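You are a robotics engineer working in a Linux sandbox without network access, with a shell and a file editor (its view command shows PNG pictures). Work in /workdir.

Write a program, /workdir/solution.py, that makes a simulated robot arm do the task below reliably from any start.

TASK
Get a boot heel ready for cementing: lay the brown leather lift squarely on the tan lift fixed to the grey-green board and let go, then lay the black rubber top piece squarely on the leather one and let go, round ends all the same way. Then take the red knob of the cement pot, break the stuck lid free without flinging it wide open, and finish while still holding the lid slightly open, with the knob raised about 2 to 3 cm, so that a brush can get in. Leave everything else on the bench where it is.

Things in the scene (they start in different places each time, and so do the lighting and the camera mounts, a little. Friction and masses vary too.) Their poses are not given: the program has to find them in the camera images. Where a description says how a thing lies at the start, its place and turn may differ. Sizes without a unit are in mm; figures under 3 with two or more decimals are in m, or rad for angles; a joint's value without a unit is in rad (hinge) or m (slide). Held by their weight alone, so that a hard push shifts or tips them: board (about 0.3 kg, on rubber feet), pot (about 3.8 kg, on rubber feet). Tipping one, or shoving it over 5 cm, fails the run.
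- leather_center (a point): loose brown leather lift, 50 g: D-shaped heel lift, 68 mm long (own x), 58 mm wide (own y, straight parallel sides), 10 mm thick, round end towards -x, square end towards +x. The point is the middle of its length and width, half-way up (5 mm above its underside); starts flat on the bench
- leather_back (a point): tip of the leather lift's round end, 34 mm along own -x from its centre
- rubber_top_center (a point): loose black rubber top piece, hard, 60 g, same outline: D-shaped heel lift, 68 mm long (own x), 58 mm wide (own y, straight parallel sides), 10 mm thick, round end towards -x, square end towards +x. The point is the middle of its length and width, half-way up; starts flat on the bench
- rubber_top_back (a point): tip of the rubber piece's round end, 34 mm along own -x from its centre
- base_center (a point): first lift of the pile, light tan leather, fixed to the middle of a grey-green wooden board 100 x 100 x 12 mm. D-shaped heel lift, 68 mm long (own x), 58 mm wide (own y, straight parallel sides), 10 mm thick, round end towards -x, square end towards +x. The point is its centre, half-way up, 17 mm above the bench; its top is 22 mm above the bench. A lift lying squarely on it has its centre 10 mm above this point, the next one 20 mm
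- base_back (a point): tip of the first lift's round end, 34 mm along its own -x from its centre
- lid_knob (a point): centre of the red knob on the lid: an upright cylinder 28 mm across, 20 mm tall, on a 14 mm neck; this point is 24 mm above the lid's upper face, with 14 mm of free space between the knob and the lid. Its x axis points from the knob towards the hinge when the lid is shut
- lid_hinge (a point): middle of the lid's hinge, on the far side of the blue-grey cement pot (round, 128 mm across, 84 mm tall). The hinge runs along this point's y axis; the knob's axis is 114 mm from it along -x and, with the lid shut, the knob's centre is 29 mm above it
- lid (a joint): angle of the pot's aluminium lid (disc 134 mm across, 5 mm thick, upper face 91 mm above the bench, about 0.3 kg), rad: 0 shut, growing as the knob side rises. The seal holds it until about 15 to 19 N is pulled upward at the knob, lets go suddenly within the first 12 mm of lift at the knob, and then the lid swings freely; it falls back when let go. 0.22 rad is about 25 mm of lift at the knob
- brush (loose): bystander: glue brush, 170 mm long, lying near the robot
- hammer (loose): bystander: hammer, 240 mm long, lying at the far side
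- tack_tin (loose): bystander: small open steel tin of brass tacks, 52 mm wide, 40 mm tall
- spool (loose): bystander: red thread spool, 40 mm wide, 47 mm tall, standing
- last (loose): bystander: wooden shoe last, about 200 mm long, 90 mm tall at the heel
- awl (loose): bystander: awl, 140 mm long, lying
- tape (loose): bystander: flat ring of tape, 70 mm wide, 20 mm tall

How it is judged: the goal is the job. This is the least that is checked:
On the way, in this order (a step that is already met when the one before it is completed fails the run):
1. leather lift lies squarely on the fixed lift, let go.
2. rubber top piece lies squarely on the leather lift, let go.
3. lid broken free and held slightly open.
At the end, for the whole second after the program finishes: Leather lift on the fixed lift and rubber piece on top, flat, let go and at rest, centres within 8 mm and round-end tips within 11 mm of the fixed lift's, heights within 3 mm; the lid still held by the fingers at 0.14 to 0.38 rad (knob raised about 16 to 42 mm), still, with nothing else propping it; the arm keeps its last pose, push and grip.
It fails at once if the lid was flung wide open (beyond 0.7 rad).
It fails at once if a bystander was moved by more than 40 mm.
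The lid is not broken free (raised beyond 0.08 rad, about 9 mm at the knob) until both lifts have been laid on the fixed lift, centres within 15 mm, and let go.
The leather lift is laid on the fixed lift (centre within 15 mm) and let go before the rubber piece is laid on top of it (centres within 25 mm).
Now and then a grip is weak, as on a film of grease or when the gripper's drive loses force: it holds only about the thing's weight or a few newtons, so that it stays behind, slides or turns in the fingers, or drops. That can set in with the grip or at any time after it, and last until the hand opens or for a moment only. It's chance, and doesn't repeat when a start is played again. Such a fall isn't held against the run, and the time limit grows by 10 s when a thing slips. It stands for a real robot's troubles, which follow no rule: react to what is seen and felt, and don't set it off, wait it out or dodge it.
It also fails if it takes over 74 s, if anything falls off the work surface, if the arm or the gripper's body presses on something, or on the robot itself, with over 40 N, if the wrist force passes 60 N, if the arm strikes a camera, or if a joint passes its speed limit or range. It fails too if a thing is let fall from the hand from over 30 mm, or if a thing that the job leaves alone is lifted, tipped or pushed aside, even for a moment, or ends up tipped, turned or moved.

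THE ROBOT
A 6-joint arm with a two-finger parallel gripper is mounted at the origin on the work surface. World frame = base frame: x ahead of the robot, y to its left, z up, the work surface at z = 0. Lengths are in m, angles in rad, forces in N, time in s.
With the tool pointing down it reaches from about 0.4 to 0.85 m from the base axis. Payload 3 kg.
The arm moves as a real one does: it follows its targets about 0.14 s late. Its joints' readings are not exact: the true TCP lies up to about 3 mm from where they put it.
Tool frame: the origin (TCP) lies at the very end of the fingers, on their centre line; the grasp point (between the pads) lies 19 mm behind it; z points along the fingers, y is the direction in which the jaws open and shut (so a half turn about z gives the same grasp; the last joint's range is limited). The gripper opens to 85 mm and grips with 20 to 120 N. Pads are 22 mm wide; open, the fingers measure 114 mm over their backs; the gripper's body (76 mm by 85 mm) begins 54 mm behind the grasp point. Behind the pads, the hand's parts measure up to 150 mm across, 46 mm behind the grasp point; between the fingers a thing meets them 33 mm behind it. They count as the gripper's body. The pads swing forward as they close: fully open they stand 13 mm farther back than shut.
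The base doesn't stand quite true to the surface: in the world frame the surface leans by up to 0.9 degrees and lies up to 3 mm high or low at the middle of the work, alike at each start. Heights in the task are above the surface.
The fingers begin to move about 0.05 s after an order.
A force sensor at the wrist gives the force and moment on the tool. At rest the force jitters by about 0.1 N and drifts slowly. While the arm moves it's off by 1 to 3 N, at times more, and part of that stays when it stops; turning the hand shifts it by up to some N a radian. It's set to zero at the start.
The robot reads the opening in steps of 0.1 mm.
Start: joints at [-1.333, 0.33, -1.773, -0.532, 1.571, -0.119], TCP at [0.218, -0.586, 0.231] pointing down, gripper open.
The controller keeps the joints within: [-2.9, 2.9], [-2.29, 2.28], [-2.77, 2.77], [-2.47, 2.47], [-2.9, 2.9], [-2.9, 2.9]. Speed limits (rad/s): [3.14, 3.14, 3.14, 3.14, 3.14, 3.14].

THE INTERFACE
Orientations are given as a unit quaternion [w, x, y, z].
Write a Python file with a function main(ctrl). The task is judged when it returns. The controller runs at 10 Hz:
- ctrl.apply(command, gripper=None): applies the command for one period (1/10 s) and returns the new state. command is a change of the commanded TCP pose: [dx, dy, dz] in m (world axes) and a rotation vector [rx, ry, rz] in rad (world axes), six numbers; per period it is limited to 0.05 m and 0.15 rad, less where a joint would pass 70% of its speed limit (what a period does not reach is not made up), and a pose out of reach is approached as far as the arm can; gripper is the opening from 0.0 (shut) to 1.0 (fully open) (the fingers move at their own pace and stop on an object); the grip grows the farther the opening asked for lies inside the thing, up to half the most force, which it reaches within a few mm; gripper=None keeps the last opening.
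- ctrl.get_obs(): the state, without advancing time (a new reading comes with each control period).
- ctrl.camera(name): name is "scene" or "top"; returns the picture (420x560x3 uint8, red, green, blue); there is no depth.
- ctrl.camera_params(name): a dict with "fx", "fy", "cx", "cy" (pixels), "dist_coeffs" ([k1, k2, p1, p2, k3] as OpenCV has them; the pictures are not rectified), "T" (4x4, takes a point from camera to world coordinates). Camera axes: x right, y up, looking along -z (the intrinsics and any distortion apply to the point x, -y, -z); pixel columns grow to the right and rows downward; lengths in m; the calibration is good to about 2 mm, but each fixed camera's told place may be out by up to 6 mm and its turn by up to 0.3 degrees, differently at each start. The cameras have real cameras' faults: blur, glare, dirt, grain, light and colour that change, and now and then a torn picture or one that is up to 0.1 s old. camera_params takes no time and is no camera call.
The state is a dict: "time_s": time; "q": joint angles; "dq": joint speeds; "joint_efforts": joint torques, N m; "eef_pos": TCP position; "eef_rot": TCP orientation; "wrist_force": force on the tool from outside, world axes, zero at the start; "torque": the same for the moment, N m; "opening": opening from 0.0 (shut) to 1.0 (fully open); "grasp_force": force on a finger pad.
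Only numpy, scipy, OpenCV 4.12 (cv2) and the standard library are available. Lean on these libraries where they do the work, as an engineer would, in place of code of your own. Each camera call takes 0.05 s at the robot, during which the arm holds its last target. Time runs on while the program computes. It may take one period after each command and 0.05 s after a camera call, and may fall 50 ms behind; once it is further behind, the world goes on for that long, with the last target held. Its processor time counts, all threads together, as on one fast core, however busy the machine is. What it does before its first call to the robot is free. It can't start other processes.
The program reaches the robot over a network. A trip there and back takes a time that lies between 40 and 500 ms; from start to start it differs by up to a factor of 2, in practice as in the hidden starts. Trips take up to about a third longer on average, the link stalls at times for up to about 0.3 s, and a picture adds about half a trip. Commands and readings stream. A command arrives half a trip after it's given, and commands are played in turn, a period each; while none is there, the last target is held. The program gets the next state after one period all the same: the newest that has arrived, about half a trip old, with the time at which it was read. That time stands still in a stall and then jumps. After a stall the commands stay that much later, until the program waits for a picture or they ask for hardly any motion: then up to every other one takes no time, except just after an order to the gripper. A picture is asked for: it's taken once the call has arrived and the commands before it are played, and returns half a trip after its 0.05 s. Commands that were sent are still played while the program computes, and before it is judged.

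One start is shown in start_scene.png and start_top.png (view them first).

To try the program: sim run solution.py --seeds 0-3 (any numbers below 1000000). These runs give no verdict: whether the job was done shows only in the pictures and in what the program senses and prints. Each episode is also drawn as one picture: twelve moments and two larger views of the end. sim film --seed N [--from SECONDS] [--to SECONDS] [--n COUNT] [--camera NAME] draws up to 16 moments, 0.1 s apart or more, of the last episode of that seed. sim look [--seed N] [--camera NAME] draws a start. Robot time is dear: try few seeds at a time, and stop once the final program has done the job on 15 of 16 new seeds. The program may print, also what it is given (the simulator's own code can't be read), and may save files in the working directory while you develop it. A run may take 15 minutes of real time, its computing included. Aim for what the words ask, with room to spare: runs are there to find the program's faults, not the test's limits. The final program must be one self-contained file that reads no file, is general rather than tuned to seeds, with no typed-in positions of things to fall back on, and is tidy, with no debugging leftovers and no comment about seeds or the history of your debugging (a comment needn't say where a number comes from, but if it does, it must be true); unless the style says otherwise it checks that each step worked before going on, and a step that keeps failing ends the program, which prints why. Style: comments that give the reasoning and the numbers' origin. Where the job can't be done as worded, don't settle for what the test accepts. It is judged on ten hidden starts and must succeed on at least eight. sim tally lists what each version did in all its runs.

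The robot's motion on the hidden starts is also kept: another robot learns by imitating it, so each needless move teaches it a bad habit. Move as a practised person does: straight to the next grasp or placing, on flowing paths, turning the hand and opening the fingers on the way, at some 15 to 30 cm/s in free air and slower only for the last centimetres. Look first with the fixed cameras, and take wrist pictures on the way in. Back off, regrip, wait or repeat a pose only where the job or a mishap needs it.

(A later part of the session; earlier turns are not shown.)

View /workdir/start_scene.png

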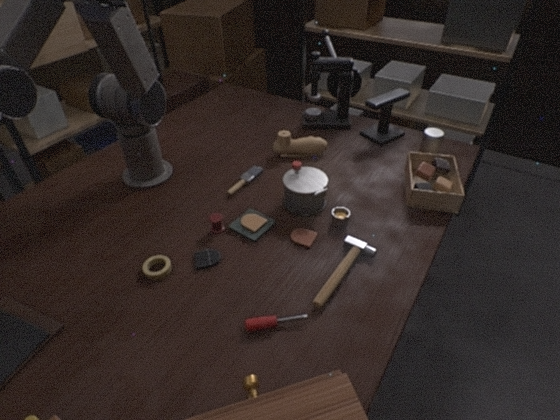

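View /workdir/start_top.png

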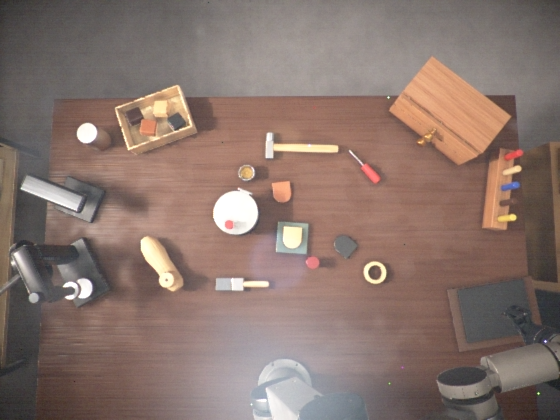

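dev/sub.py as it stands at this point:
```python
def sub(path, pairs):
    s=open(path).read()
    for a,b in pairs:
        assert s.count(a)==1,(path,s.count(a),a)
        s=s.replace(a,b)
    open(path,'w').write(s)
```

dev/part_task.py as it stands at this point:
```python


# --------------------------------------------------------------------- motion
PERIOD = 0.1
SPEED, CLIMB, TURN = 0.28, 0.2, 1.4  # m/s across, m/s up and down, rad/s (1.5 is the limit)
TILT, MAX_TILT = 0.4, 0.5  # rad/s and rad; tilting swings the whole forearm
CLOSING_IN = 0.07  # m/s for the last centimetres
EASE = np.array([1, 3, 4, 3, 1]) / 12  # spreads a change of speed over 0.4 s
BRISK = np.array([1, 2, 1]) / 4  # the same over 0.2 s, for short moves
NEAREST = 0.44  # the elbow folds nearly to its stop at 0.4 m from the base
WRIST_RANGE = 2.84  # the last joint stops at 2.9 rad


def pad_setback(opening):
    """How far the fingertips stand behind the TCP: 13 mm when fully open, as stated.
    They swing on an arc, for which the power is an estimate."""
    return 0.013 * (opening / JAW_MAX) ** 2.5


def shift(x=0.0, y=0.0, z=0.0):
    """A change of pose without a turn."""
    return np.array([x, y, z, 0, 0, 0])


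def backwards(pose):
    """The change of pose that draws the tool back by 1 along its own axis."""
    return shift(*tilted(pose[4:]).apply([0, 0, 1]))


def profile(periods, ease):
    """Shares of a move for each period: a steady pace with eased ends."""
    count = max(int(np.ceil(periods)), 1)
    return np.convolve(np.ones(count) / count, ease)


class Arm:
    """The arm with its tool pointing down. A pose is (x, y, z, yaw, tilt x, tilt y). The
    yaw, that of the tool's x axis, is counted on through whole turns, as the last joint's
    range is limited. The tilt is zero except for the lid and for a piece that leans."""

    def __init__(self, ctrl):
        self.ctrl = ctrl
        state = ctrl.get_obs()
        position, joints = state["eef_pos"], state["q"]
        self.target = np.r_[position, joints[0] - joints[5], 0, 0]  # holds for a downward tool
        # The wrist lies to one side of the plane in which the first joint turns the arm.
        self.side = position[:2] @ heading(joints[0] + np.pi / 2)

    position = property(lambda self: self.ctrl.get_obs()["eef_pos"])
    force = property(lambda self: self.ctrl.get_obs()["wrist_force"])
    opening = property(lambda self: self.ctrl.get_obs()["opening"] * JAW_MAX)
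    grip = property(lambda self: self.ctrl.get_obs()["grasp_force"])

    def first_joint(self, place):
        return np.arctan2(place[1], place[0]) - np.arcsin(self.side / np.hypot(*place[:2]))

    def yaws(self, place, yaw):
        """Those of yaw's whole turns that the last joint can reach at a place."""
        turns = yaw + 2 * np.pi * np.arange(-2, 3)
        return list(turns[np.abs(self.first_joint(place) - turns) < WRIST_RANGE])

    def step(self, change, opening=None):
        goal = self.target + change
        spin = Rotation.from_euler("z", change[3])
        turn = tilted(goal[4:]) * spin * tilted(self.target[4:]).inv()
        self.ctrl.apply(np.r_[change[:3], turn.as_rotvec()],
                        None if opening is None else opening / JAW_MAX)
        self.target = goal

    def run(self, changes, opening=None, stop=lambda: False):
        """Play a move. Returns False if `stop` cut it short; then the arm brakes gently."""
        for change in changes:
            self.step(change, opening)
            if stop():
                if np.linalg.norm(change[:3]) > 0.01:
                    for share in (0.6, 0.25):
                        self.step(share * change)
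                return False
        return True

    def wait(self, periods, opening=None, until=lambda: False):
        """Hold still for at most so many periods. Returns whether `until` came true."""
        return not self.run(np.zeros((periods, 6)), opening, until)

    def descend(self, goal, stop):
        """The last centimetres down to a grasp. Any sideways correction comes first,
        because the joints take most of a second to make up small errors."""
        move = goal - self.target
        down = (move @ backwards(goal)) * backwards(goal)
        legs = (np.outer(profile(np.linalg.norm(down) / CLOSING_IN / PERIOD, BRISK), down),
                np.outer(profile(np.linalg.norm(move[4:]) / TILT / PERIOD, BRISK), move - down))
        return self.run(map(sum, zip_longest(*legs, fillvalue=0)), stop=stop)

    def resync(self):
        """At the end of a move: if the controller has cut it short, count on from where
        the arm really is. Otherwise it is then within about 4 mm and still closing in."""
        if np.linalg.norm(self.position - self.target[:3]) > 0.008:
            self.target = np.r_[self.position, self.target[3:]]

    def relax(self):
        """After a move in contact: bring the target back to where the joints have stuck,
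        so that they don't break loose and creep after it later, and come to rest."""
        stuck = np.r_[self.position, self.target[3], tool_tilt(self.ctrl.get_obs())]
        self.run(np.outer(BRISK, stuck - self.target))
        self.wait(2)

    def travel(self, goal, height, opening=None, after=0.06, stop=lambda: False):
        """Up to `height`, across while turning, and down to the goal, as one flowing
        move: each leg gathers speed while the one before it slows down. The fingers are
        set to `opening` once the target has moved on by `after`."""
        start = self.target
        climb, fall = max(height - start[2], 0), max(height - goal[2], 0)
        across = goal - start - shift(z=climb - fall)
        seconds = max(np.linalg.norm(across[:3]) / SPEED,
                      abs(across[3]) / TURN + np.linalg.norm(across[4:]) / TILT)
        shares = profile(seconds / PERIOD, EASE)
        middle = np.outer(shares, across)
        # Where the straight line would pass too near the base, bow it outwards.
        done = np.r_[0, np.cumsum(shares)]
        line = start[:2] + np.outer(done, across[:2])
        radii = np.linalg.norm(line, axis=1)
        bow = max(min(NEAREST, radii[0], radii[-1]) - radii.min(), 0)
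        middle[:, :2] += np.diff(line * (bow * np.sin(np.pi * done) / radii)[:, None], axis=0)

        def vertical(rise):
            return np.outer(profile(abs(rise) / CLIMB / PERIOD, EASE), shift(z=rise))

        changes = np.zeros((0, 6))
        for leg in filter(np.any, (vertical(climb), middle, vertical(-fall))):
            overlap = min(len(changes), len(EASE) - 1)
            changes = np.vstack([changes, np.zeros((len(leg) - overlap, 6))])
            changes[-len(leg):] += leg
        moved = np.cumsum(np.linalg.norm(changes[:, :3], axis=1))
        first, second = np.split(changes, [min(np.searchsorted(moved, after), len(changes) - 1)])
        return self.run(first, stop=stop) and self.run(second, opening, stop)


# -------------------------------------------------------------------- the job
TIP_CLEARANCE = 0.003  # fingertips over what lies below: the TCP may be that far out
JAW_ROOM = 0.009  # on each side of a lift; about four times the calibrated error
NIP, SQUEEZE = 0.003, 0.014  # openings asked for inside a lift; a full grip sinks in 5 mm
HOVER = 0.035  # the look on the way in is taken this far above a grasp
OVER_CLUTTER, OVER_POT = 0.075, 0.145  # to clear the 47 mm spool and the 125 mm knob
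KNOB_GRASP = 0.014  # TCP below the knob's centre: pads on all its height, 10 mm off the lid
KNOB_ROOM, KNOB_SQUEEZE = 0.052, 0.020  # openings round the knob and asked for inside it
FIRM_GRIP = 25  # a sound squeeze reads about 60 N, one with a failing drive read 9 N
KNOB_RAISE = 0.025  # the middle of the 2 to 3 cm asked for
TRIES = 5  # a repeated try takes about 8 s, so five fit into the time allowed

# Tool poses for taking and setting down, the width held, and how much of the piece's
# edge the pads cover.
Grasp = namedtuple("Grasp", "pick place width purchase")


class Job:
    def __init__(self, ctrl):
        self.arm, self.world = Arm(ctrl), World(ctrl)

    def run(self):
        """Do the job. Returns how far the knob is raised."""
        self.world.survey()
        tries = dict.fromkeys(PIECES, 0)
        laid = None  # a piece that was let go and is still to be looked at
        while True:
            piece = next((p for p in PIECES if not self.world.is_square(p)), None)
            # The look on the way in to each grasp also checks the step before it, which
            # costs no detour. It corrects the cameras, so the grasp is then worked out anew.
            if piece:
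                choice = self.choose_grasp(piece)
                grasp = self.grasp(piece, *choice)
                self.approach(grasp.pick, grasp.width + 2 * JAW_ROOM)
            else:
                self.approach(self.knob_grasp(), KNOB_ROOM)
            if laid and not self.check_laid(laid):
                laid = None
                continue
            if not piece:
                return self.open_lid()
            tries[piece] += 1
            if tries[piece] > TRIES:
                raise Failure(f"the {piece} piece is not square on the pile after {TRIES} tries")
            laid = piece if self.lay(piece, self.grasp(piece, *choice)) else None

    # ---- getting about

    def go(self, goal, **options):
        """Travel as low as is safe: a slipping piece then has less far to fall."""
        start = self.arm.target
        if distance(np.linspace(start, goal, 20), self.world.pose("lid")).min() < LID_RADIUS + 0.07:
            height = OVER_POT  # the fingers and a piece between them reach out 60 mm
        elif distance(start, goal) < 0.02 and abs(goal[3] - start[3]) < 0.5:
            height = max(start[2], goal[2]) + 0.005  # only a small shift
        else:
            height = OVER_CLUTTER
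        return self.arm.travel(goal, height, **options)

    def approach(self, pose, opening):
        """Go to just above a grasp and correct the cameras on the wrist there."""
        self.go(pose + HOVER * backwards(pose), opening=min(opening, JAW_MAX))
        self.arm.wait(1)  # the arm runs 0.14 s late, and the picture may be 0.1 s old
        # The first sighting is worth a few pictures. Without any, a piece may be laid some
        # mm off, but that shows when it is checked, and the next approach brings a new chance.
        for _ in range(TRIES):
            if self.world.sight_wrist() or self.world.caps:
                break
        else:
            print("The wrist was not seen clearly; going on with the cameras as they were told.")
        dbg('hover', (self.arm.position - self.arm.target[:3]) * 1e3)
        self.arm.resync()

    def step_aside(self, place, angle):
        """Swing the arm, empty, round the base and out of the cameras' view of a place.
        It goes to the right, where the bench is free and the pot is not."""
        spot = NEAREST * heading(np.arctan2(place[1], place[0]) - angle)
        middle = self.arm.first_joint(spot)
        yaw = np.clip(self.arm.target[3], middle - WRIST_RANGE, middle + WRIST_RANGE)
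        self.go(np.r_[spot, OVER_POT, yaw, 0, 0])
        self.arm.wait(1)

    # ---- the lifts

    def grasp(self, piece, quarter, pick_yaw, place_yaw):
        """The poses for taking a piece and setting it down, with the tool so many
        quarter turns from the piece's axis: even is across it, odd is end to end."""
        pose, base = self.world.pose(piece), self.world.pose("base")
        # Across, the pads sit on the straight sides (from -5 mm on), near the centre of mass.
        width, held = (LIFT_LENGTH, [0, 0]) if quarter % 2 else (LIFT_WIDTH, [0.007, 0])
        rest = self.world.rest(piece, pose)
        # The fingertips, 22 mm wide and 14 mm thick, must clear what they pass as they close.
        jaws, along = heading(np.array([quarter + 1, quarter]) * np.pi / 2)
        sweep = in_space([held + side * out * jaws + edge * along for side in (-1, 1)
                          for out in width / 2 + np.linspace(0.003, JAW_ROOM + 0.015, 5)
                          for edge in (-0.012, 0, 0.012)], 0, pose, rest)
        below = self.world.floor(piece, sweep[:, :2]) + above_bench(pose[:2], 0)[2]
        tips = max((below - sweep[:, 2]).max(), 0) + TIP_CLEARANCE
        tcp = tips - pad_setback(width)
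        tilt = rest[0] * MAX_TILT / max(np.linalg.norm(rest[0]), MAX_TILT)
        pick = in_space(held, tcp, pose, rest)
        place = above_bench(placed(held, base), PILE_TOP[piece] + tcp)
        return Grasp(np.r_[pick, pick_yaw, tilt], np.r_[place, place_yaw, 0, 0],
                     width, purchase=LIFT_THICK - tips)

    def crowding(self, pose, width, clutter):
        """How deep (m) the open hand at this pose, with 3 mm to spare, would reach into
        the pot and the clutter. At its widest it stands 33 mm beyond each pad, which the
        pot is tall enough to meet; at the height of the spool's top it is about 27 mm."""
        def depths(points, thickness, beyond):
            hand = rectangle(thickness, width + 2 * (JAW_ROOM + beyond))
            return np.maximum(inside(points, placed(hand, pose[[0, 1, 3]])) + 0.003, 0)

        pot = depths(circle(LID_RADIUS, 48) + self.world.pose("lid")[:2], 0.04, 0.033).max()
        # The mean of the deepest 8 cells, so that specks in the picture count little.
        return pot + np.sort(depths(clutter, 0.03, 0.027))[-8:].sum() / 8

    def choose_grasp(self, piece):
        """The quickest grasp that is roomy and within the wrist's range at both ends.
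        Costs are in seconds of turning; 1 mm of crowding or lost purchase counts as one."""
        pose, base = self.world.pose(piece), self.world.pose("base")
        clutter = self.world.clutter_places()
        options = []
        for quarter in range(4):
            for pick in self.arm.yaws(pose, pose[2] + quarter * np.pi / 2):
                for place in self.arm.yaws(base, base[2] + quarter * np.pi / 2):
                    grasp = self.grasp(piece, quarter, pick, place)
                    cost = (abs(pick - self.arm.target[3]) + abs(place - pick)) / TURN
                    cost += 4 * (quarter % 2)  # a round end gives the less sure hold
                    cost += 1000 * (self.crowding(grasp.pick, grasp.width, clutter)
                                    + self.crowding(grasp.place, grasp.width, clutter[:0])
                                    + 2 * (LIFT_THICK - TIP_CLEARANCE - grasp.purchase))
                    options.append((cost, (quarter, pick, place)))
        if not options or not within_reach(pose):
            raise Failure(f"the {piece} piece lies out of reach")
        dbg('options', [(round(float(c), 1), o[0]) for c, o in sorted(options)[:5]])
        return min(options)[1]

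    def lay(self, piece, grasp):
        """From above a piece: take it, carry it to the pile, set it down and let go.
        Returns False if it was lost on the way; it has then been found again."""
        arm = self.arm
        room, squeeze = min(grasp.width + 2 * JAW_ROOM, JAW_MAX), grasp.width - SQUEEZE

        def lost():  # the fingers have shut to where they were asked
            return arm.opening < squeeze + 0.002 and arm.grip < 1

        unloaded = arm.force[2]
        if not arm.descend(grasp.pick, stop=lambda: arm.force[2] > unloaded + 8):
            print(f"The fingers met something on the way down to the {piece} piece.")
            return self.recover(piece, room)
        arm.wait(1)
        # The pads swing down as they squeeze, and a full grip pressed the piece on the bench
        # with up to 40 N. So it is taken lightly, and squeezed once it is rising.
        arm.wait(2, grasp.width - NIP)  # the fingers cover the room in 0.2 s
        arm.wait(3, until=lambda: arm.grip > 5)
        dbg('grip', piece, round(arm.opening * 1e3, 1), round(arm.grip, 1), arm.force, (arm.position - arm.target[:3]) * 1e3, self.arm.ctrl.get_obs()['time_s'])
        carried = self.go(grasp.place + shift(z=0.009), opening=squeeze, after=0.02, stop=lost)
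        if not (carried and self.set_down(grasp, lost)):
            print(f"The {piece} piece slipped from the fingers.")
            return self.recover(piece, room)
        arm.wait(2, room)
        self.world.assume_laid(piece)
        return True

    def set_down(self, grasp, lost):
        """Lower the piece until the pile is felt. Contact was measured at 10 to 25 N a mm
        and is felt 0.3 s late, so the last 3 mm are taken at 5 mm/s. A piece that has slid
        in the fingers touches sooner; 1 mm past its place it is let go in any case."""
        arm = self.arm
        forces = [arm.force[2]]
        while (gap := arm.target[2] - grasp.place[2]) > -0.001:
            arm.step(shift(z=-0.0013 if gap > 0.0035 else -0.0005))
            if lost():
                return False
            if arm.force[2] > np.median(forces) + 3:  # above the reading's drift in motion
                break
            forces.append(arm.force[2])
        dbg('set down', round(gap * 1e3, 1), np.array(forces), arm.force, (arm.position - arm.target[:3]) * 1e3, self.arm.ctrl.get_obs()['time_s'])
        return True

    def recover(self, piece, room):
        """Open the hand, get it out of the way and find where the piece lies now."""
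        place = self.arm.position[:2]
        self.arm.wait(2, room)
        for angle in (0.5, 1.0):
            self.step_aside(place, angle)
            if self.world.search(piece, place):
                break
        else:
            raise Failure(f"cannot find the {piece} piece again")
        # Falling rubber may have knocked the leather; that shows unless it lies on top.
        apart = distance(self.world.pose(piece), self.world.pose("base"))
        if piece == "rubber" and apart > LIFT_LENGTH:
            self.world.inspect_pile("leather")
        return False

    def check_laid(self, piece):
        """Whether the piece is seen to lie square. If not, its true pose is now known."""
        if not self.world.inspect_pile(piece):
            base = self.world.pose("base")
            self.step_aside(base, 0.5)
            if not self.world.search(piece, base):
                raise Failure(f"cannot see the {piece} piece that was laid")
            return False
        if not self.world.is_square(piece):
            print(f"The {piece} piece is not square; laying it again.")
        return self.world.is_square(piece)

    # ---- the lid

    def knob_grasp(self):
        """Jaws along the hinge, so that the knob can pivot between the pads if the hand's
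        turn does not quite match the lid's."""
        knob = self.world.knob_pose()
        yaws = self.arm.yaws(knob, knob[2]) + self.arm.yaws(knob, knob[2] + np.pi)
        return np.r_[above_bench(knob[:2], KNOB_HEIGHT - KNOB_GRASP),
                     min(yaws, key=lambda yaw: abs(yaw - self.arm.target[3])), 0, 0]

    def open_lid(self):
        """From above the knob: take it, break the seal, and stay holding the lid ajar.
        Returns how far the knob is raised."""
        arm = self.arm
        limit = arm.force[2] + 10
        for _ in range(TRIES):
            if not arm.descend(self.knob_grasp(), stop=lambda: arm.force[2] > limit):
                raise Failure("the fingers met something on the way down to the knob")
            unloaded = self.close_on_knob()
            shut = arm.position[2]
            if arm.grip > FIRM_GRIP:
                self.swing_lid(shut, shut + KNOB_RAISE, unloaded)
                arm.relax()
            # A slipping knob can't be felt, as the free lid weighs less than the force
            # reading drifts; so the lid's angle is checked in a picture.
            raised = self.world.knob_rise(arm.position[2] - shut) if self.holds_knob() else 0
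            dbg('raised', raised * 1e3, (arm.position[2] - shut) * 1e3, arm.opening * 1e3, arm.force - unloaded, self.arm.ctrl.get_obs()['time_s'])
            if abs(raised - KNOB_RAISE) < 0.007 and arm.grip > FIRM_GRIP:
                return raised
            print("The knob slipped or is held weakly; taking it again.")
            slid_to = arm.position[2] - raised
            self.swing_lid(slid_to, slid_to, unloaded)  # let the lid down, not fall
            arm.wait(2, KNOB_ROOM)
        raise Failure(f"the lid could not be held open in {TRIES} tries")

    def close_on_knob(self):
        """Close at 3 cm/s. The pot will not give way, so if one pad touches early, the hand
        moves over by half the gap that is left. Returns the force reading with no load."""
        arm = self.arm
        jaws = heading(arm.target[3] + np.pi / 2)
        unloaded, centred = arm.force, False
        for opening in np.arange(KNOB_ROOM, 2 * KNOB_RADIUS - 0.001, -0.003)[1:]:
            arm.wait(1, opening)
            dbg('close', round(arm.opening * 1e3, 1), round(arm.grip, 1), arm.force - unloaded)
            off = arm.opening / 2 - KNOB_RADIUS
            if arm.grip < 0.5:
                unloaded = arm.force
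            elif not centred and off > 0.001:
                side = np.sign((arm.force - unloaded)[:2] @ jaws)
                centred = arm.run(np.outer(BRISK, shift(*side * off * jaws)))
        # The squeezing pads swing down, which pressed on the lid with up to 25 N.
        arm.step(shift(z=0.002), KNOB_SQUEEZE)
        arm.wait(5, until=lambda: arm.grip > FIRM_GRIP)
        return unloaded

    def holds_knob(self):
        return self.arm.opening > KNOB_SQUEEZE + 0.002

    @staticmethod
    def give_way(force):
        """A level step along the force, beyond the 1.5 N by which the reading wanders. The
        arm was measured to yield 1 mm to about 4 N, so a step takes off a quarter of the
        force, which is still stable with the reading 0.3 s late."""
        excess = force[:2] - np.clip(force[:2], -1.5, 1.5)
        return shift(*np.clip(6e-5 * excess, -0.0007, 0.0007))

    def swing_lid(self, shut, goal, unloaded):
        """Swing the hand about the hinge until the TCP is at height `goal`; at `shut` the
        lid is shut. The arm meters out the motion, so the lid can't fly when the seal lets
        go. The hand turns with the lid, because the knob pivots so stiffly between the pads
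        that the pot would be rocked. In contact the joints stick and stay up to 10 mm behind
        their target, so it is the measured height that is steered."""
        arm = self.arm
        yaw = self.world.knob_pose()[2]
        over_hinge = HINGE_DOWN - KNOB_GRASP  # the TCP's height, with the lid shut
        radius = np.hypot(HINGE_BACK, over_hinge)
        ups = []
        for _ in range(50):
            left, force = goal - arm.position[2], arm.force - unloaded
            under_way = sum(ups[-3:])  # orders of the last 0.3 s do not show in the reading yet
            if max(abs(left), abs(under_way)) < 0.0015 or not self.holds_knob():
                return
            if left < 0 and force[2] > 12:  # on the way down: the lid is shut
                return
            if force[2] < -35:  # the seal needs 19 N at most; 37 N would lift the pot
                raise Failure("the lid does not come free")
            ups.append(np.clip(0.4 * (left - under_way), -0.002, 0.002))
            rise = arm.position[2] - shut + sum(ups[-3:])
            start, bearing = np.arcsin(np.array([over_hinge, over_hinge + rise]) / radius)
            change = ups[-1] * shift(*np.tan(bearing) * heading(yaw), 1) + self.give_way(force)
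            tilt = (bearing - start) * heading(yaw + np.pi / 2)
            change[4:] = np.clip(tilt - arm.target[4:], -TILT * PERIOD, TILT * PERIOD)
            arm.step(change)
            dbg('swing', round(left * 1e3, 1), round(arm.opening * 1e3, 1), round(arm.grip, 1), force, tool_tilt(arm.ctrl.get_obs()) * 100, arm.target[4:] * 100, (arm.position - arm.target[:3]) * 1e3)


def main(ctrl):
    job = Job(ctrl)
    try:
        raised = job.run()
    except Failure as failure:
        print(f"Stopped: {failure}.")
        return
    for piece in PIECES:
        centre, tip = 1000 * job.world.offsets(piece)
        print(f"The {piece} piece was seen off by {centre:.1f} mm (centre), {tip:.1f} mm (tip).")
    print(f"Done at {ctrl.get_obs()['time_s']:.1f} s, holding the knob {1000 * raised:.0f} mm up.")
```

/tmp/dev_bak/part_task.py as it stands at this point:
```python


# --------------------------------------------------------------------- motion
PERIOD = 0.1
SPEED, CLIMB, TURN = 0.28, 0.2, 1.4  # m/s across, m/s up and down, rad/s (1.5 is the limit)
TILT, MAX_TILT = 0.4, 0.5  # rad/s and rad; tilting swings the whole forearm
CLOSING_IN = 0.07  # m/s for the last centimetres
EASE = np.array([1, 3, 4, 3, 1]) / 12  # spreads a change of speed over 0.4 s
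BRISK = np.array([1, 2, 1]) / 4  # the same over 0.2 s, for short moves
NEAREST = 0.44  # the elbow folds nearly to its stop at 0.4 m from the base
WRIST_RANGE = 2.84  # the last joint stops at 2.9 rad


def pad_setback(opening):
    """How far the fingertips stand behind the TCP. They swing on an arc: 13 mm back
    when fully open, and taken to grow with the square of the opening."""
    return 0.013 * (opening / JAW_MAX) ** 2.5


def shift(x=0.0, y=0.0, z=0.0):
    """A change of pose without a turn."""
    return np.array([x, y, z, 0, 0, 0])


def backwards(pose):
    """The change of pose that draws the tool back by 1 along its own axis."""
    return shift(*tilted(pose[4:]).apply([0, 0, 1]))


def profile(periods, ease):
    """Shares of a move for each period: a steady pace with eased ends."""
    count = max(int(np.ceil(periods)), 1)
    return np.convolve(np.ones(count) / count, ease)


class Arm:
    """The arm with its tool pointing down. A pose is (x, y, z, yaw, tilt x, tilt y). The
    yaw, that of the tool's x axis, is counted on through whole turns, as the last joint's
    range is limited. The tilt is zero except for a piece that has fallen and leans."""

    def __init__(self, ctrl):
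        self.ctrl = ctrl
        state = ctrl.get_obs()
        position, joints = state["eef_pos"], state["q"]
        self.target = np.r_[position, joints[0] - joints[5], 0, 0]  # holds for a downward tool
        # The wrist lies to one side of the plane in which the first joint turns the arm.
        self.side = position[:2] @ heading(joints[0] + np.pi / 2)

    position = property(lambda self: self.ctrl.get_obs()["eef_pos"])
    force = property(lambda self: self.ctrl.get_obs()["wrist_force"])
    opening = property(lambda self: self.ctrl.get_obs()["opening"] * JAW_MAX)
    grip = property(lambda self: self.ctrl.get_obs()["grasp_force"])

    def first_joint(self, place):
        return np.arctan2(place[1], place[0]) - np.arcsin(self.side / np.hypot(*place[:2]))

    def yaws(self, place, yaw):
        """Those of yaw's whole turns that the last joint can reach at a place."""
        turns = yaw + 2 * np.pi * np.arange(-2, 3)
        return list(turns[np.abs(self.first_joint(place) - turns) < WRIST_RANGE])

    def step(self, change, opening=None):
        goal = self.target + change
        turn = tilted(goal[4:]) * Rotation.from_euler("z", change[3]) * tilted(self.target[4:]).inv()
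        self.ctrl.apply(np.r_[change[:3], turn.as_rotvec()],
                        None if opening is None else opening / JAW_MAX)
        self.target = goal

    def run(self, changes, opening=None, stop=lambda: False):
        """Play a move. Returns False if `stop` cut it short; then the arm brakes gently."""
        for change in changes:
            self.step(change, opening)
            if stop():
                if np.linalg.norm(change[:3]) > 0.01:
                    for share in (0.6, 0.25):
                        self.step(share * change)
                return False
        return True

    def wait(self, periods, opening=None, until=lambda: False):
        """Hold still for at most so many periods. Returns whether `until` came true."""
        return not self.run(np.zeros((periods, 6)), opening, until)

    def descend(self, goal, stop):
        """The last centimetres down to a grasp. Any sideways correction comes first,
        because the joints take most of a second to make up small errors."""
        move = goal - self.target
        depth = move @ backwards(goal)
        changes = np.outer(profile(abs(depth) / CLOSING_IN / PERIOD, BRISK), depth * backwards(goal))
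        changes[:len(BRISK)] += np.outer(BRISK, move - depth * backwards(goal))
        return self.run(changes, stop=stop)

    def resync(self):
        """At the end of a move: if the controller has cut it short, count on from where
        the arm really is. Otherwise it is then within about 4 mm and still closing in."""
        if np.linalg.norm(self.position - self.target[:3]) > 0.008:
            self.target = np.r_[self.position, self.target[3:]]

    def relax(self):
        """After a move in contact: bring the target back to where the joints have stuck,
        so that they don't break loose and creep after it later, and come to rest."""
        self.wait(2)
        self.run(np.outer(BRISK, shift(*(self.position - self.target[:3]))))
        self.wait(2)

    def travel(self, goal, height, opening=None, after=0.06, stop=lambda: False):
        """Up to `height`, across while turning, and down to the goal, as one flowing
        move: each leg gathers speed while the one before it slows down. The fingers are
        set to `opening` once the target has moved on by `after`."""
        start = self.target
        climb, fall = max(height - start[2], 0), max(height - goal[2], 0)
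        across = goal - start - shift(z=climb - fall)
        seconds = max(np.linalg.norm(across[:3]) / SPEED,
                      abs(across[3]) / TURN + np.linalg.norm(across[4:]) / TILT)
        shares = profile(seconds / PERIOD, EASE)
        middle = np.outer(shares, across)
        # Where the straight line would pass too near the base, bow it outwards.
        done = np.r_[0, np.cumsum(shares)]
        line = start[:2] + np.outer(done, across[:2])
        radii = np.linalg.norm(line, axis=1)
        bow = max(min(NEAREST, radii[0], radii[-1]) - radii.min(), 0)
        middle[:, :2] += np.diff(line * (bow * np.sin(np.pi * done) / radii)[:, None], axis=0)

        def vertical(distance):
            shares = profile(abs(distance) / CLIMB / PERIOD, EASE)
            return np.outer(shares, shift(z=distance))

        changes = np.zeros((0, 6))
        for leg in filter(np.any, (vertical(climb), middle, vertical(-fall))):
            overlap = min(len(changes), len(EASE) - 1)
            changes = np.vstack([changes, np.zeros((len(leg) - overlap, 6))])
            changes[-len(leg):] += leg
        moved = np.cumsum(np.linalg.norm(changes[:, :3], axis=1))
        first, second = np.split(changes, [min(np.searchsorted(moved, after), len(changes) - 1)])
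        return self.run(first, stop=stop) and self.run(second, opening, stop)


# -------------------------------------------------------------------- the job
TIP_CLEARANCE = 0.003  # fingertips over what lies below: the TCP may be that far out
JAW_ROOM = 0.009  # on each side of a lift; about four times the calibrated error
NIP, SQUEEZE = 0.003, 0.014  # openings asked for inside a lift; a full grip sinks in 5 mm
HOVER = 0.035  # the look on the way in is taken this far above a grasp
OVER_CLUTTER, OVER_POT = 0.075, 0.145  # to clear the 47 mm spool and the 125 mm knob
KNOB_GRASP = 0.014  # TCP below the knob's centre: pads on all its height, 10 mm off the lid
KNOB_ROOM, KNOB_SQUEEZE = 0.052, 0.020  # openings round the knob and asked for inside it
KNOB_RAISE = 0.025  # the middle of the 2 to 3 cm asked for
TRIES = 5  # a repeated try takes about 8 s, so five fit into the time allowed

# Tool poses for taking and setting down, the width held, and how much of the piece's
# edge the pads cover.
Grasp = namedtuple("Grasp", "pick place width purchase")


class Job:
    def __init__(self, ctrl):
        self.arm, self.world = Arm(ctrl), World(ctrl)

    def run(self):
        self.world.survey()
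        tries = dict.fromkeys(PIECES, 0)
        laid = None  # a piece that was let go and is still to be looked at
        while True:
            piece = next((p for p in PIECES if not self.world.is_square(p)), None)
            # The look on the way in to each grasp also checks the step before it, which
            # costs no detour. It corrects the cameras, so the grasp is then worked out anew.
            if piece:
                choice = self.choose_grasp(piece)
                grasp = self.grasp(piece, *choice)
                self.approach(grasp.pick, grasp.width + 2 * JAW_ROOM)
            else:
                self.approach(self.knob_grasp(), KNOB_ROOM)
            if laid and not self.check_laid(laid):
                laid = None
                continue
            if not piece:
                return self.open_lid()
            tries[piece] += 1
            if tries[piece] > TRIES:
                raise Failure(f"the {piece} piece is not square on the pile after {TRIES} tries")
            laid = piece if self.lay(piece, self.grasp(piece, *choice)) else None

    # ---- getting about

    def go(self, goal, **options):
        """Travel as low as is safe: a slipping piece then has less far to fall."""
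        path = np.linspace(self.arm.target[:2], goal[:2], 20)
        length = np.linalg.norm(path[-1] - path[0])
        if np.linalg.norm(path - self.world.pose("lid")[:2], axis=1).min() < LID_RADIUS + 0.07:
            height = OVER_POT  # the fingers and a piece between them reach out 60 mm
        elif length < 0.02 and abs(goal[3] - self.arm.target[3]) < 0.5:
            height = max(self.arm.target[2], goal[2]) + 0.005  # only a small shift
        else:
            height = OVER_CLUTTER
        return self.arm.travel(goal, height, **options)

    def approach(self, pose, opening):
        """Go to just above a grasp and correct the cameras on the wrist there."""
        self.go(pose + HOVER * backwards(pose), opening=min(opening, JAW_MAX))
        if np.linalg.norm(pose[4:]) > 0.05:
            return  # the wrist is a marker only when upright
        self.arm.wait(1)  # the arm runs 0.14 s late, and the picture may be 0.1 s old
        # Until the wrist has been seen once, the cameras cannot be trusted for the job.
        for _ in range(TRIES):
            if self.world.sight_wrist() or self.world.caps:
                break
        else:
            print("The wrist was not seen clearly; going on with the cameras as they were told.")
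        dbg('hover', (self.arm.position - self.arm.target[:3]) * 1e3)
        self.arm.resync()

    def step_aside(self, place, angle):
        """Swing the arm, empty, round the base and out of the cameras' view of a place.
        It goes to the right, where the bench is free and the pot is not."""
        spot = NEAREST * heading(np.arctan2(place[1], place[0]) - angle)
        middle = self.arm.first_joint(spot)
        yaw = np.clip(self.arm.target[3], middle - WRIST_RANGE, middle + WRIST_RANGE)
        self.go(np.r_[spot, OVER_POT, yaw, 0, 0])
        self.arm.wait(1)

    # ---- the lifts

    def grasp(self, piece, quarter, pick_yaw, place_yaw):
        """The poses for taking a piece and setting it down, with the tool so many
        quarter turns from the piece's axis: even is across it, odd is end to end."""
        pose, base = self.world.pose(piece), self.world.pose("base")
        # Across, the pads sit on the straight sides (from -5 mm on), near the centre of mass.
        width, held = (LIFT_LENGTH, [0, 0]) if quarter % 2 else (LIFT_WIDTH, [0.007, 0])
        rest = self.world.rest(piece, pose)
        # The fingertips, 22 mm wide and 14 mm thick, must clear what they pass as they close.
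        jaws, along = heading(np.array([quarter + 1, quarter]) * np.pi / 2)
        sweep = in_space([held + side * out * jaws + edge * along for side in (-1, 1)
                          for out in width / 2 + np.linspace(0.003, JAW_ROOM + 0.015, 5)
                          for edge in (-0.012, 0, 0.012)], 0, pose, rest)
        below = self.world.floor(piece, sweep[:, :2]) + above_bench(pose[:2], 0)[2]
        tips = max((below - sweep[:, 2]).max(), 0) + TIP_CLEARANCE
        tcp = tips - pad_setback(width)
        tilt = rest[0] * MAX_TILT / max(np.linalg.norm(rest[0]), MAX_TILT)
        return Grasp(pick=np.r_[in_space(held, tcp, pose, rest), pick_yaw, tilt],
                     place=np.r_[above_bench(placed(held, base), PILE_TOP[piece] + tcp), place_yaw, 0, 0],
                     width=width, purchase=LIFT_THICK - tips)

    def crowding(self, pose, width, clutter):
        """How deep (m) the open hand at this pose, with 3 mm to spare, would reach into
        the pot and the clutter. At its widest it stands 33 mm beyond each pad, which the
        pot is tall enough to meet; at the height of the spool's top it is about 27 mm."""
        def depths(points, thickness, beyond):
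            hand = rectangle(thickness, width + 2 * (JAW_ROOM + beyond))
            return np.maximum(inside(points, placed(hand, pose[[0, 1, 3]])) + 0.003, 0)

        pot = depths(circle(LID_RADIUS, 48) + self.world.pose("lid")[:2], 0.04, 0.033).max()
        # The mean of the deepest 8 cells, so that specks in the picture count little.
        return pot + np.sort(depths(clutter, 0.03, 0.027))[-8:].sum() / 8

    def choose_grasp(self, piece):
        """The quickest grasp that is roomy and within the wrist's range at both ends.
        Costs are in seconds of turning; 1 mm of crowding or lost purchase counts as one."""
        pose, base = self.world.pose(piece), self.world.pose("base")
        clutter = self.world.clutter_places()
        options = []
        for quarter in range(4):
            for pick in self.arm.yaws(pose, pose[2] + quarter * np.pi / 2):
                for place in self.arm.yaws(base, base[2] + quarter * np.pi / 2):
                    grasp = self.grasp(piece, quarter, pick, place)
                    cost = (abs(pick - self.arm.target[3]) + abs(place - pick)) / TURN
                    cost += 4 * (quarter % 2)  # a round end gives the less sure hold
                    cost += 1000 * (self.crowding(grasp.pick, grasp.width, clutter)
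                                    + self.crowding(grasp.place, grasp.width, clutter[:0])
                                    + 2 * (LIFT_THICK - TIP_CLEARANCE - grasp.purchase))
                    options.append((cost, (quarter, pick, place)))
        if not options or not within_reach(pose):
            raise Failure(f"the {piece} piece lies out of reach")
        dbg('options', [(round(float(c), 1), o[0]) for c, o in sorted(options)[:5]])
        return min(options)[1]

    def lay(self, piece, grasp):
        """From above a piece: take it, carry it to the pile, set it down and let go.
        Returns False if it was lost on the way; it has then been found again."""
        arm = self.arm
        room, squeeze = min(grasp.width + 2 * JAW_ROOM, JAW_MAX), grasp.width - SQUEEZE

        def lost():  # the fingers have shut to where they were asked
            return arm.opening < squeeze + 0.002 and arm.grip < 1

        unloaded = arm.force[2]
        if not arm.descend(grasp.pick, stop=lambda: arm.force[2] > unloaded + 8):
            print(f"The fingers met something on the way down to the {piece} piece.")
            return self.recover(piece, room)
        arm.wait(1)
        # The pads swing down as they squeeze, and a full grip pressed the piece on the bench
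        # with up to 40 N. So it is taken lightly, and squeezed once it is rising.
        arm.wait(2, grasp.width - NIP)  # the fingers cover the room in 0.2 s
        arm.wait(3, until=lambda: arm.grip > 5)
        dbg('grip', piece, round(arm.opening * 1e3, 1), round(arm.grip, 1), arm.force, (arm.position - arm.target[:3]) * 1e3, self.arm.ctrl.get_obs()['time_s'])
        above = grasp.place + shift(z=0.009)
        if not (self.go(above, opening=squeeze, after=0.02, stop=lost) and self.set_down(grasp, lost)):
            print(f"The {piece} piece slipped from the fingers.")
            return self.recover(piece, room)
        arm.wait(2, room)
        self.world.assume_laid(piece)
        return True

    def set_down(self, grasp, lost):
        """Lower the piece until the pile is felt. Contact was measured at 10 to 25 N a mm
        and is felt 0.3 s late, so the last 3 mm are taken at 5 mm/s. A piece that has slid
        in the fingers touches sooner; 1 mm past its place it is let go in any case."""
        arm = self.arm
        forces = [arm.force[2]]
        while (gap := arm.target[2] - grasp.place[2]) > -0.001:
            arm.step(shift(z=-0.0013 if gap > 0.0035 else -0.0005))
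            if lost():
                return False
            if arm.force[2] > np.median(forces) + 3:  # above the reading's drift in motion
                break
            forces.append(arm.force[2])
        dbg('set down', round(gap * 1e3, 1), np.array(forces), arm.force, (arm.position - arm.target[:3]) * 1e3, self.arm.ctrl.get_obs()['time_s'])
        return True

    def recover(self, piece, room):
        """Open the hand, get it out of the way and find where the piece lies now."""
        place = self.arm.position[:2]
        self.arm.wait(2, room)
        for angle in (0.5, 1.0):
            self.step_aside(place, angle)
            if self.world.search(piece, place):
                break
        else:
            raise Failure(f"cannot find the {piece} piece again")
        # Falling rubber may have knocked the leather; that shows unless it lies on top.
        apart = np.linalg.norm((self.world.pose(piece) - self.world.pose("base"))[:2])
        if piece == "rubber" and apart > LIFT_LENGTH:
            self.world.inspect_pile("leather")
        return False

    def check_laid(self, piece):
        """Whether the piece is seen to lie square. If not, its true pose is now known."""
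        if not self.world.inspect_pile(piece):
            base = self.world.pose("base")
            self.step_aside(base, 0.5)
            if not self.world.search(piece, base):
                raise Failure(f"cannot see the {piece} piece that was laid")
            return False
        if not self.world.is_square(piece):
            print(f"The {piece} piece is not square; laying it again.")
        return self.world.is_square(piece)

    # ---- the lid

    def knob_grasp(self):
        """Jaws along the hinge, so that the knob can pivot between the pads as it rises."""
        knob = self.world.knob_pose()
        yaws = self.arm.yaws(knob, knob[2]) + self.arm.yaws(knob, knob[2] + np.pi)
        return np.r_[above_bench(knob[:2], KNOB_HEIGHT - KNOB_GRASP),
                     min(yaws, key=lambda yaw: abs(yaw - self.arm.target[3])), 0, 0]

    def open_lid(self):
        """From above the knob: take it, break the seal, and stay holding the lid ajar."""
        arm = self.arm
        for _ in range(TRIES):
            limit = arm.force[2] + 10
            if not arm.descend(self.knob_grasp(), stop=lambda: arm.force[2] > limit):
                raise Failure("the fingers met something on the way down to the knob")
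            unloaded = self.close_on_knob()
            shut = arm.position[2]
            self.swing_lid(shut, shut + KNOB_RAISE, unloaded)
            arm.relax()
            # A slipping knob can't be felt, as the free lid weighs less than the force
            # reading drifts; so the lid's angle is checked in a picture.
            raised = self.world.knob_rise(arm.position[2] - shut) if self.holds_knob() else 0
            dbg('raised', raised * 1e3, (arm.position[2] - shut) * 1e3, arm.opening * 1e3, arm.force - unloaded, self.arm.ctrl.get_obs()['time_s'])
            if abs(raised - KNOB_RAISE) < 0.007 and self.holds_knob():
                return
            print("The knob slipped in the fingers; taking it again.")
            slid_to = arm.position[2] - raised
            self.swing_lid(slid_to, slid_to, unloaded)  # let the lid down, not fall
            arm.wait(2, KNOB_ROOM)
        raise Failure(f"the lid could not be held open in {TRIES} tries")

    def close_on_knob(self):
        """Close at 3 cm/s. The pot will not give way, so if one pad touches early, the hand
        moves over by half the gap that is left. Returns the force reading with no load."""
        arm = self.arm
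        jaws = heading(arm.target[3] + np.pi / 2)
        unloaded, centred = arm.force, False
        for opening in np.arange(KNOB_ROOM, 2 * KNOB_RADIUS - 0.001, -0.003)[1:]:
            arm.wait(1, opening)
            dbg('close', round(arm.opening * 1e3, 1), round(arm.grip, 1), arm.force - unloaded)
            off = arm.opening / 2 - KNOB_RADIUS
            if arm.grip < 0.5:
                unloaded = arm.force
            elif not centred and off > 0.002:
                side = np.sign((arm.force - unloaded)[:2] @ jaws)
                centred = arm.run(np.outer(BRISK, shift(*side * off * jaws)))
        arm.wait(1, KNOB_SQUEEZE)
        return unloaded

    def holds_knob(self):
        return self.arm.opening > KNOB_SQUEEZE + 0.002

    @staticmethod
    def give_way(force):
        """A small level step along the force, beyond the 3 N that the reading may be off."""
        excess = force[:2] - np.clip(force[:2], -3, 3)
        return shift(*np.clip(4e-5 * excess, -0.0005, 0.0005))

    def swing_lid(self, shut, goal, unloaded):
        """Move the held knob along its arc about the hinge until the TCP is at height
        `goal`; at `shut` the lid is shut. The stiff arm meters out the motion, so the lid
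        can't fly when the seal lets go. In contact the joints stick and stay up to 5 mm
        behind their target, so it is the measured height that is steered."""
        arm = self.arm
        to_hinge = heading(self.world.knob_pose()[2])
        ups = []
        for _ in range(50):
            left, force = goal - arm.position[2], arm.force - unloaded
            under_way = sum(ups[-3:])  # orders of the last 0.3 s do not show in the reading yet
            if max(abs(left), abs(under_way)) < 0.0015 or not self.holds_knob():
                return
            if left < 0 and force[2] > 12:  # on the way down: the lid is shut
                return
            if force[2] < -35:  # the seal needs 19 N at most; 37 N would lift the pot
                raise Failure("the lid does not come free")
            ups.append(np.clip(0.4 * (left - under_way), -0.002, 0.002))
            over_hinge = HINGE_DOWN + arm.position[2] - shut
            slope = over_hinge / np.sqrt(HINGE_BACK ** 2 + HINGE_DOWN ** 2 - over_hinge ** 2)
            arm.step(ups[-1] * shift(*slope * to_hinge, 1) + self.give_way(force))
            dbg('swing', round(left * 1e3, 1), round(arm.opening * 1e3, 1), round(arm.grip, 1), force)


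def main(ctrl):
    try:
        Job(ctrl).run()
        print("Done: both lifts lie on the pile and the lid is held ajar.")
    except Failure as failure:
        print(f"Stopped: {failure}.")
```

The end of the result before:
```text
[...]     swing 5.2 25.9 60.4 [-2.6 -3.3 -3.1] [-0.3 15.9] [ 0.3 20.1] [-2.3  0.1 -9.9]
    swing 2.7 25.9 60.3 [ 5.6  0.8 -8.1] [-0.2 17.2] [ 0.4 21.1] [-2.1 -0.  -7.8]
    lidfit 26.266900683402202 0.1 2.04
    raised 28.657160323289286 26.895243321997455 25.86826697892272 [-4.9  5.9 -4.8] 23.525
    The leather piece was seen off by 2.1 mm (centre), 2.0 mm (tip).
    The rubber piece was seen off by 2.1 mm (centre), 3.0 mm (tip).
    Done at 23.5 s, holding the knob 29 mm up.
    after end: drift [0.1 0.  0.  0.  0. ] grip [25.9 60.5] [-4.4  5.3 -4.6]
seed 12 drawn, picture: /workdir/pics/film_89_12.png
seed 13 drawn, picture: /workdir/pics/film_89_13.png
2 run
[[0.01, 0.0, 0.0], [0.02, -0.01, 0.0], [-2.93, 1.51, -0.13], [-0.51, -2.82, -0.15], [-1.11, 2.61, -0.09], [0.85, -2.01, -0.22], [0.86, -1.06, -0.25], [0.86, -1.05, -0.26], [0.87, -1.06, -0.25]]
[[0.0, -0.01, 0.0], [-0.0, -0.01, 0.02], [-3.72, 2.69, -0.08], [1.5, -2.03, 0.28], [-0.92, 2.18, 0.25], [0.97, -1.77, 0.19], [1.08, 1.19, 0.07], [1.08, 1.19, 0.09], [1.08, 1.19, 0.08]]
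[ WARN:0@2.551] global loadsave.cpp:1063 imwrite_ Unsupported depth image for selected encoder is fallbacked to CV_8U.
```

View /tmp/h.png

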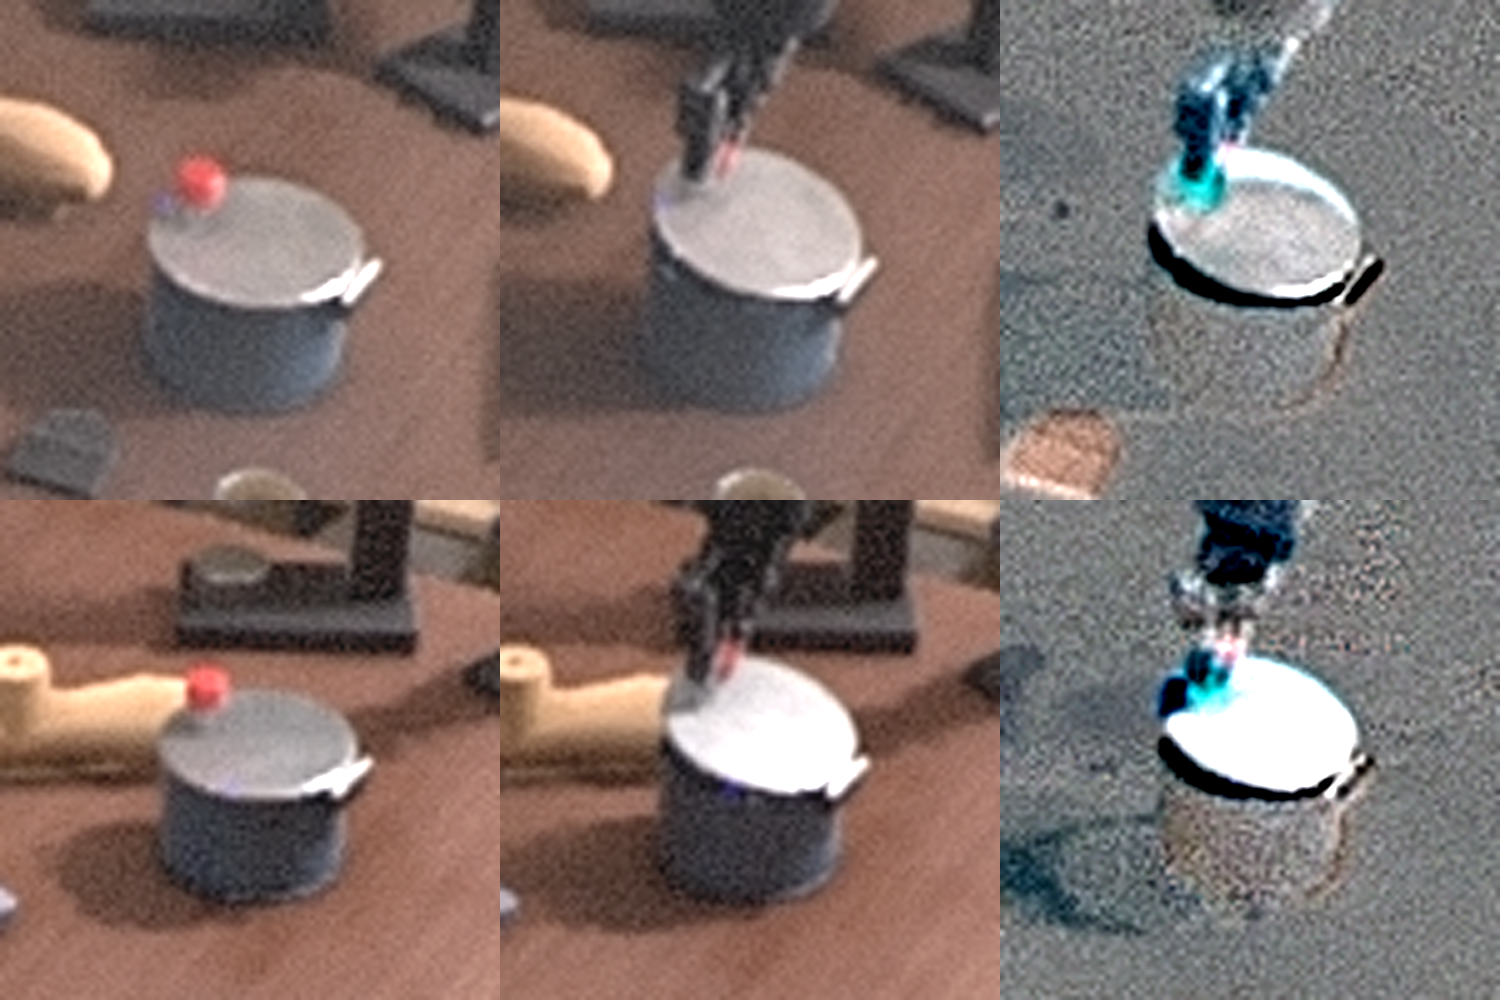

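```bash
cd /workdir && python3 - <<'EOF'
import sys; sys.path.insert(0,'dev')
from sub import sub
sub('dev/part_task.py',[
('''        # The squeezing pads swing down, which pressed on the lid with up to 25 N.
        arm.step(shift(z=0.002), KNOB_SQUEEZE)
        arm.wait(5, until=lambda: arm.grip > FIRM_GRIP)
''',''),
('''            if arm.grip > FIRM_GRIP:
                self.swing_lid(shut, shut + KNOB_RAISE, unloaded)
                arm.relax()
''','''            self.swing_lid(shut, shut + KNOB_RAISE, unloaded)
            arm.relax()
'''),
('''            arm.step(change)
''','''            # The pads swing down as they squeeze, which pressed on the resting lid with 35 N.
            # So the grip is tightened by 1 mm a period as the pull begins.
            arm.step(change, max(arm.asked - 0.001, KNOB_SQUEEZE))
'''),
('''        self.ctrl.apply(np.r_[change[:3], turn.as_rotvec()],
                        None if opening is None else opening / JAW_MAX)
''','''        self.asked = self.asked if opening is None else opening
        self.ctrl.apply(np.r_[change[:3], turn.as_rotvec()], self.asked / JAW_MAX)
'''),
('''        # The wrist lies to one side''','''        self.asked = JAW_MAX  # the opening last asked for
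        # The wrist lies to one side'''),
('0.4 * (left - under_way), -0.002, 0.002)','0.4 * (left - under_way), -0.0015, 0.0015)'),
])
EOF
grep -n "gripper\|self.asked" dev/part_task.py
```

```text
46:        self.asked = JAW_MAX  # the opening last asked for
67:        self.asked = self.asked if opening is None else opening
68:        self.ctrl.apply(np.r_[change[:3], turn.as_rotvec()], self.asked / JAW_MAX)
```

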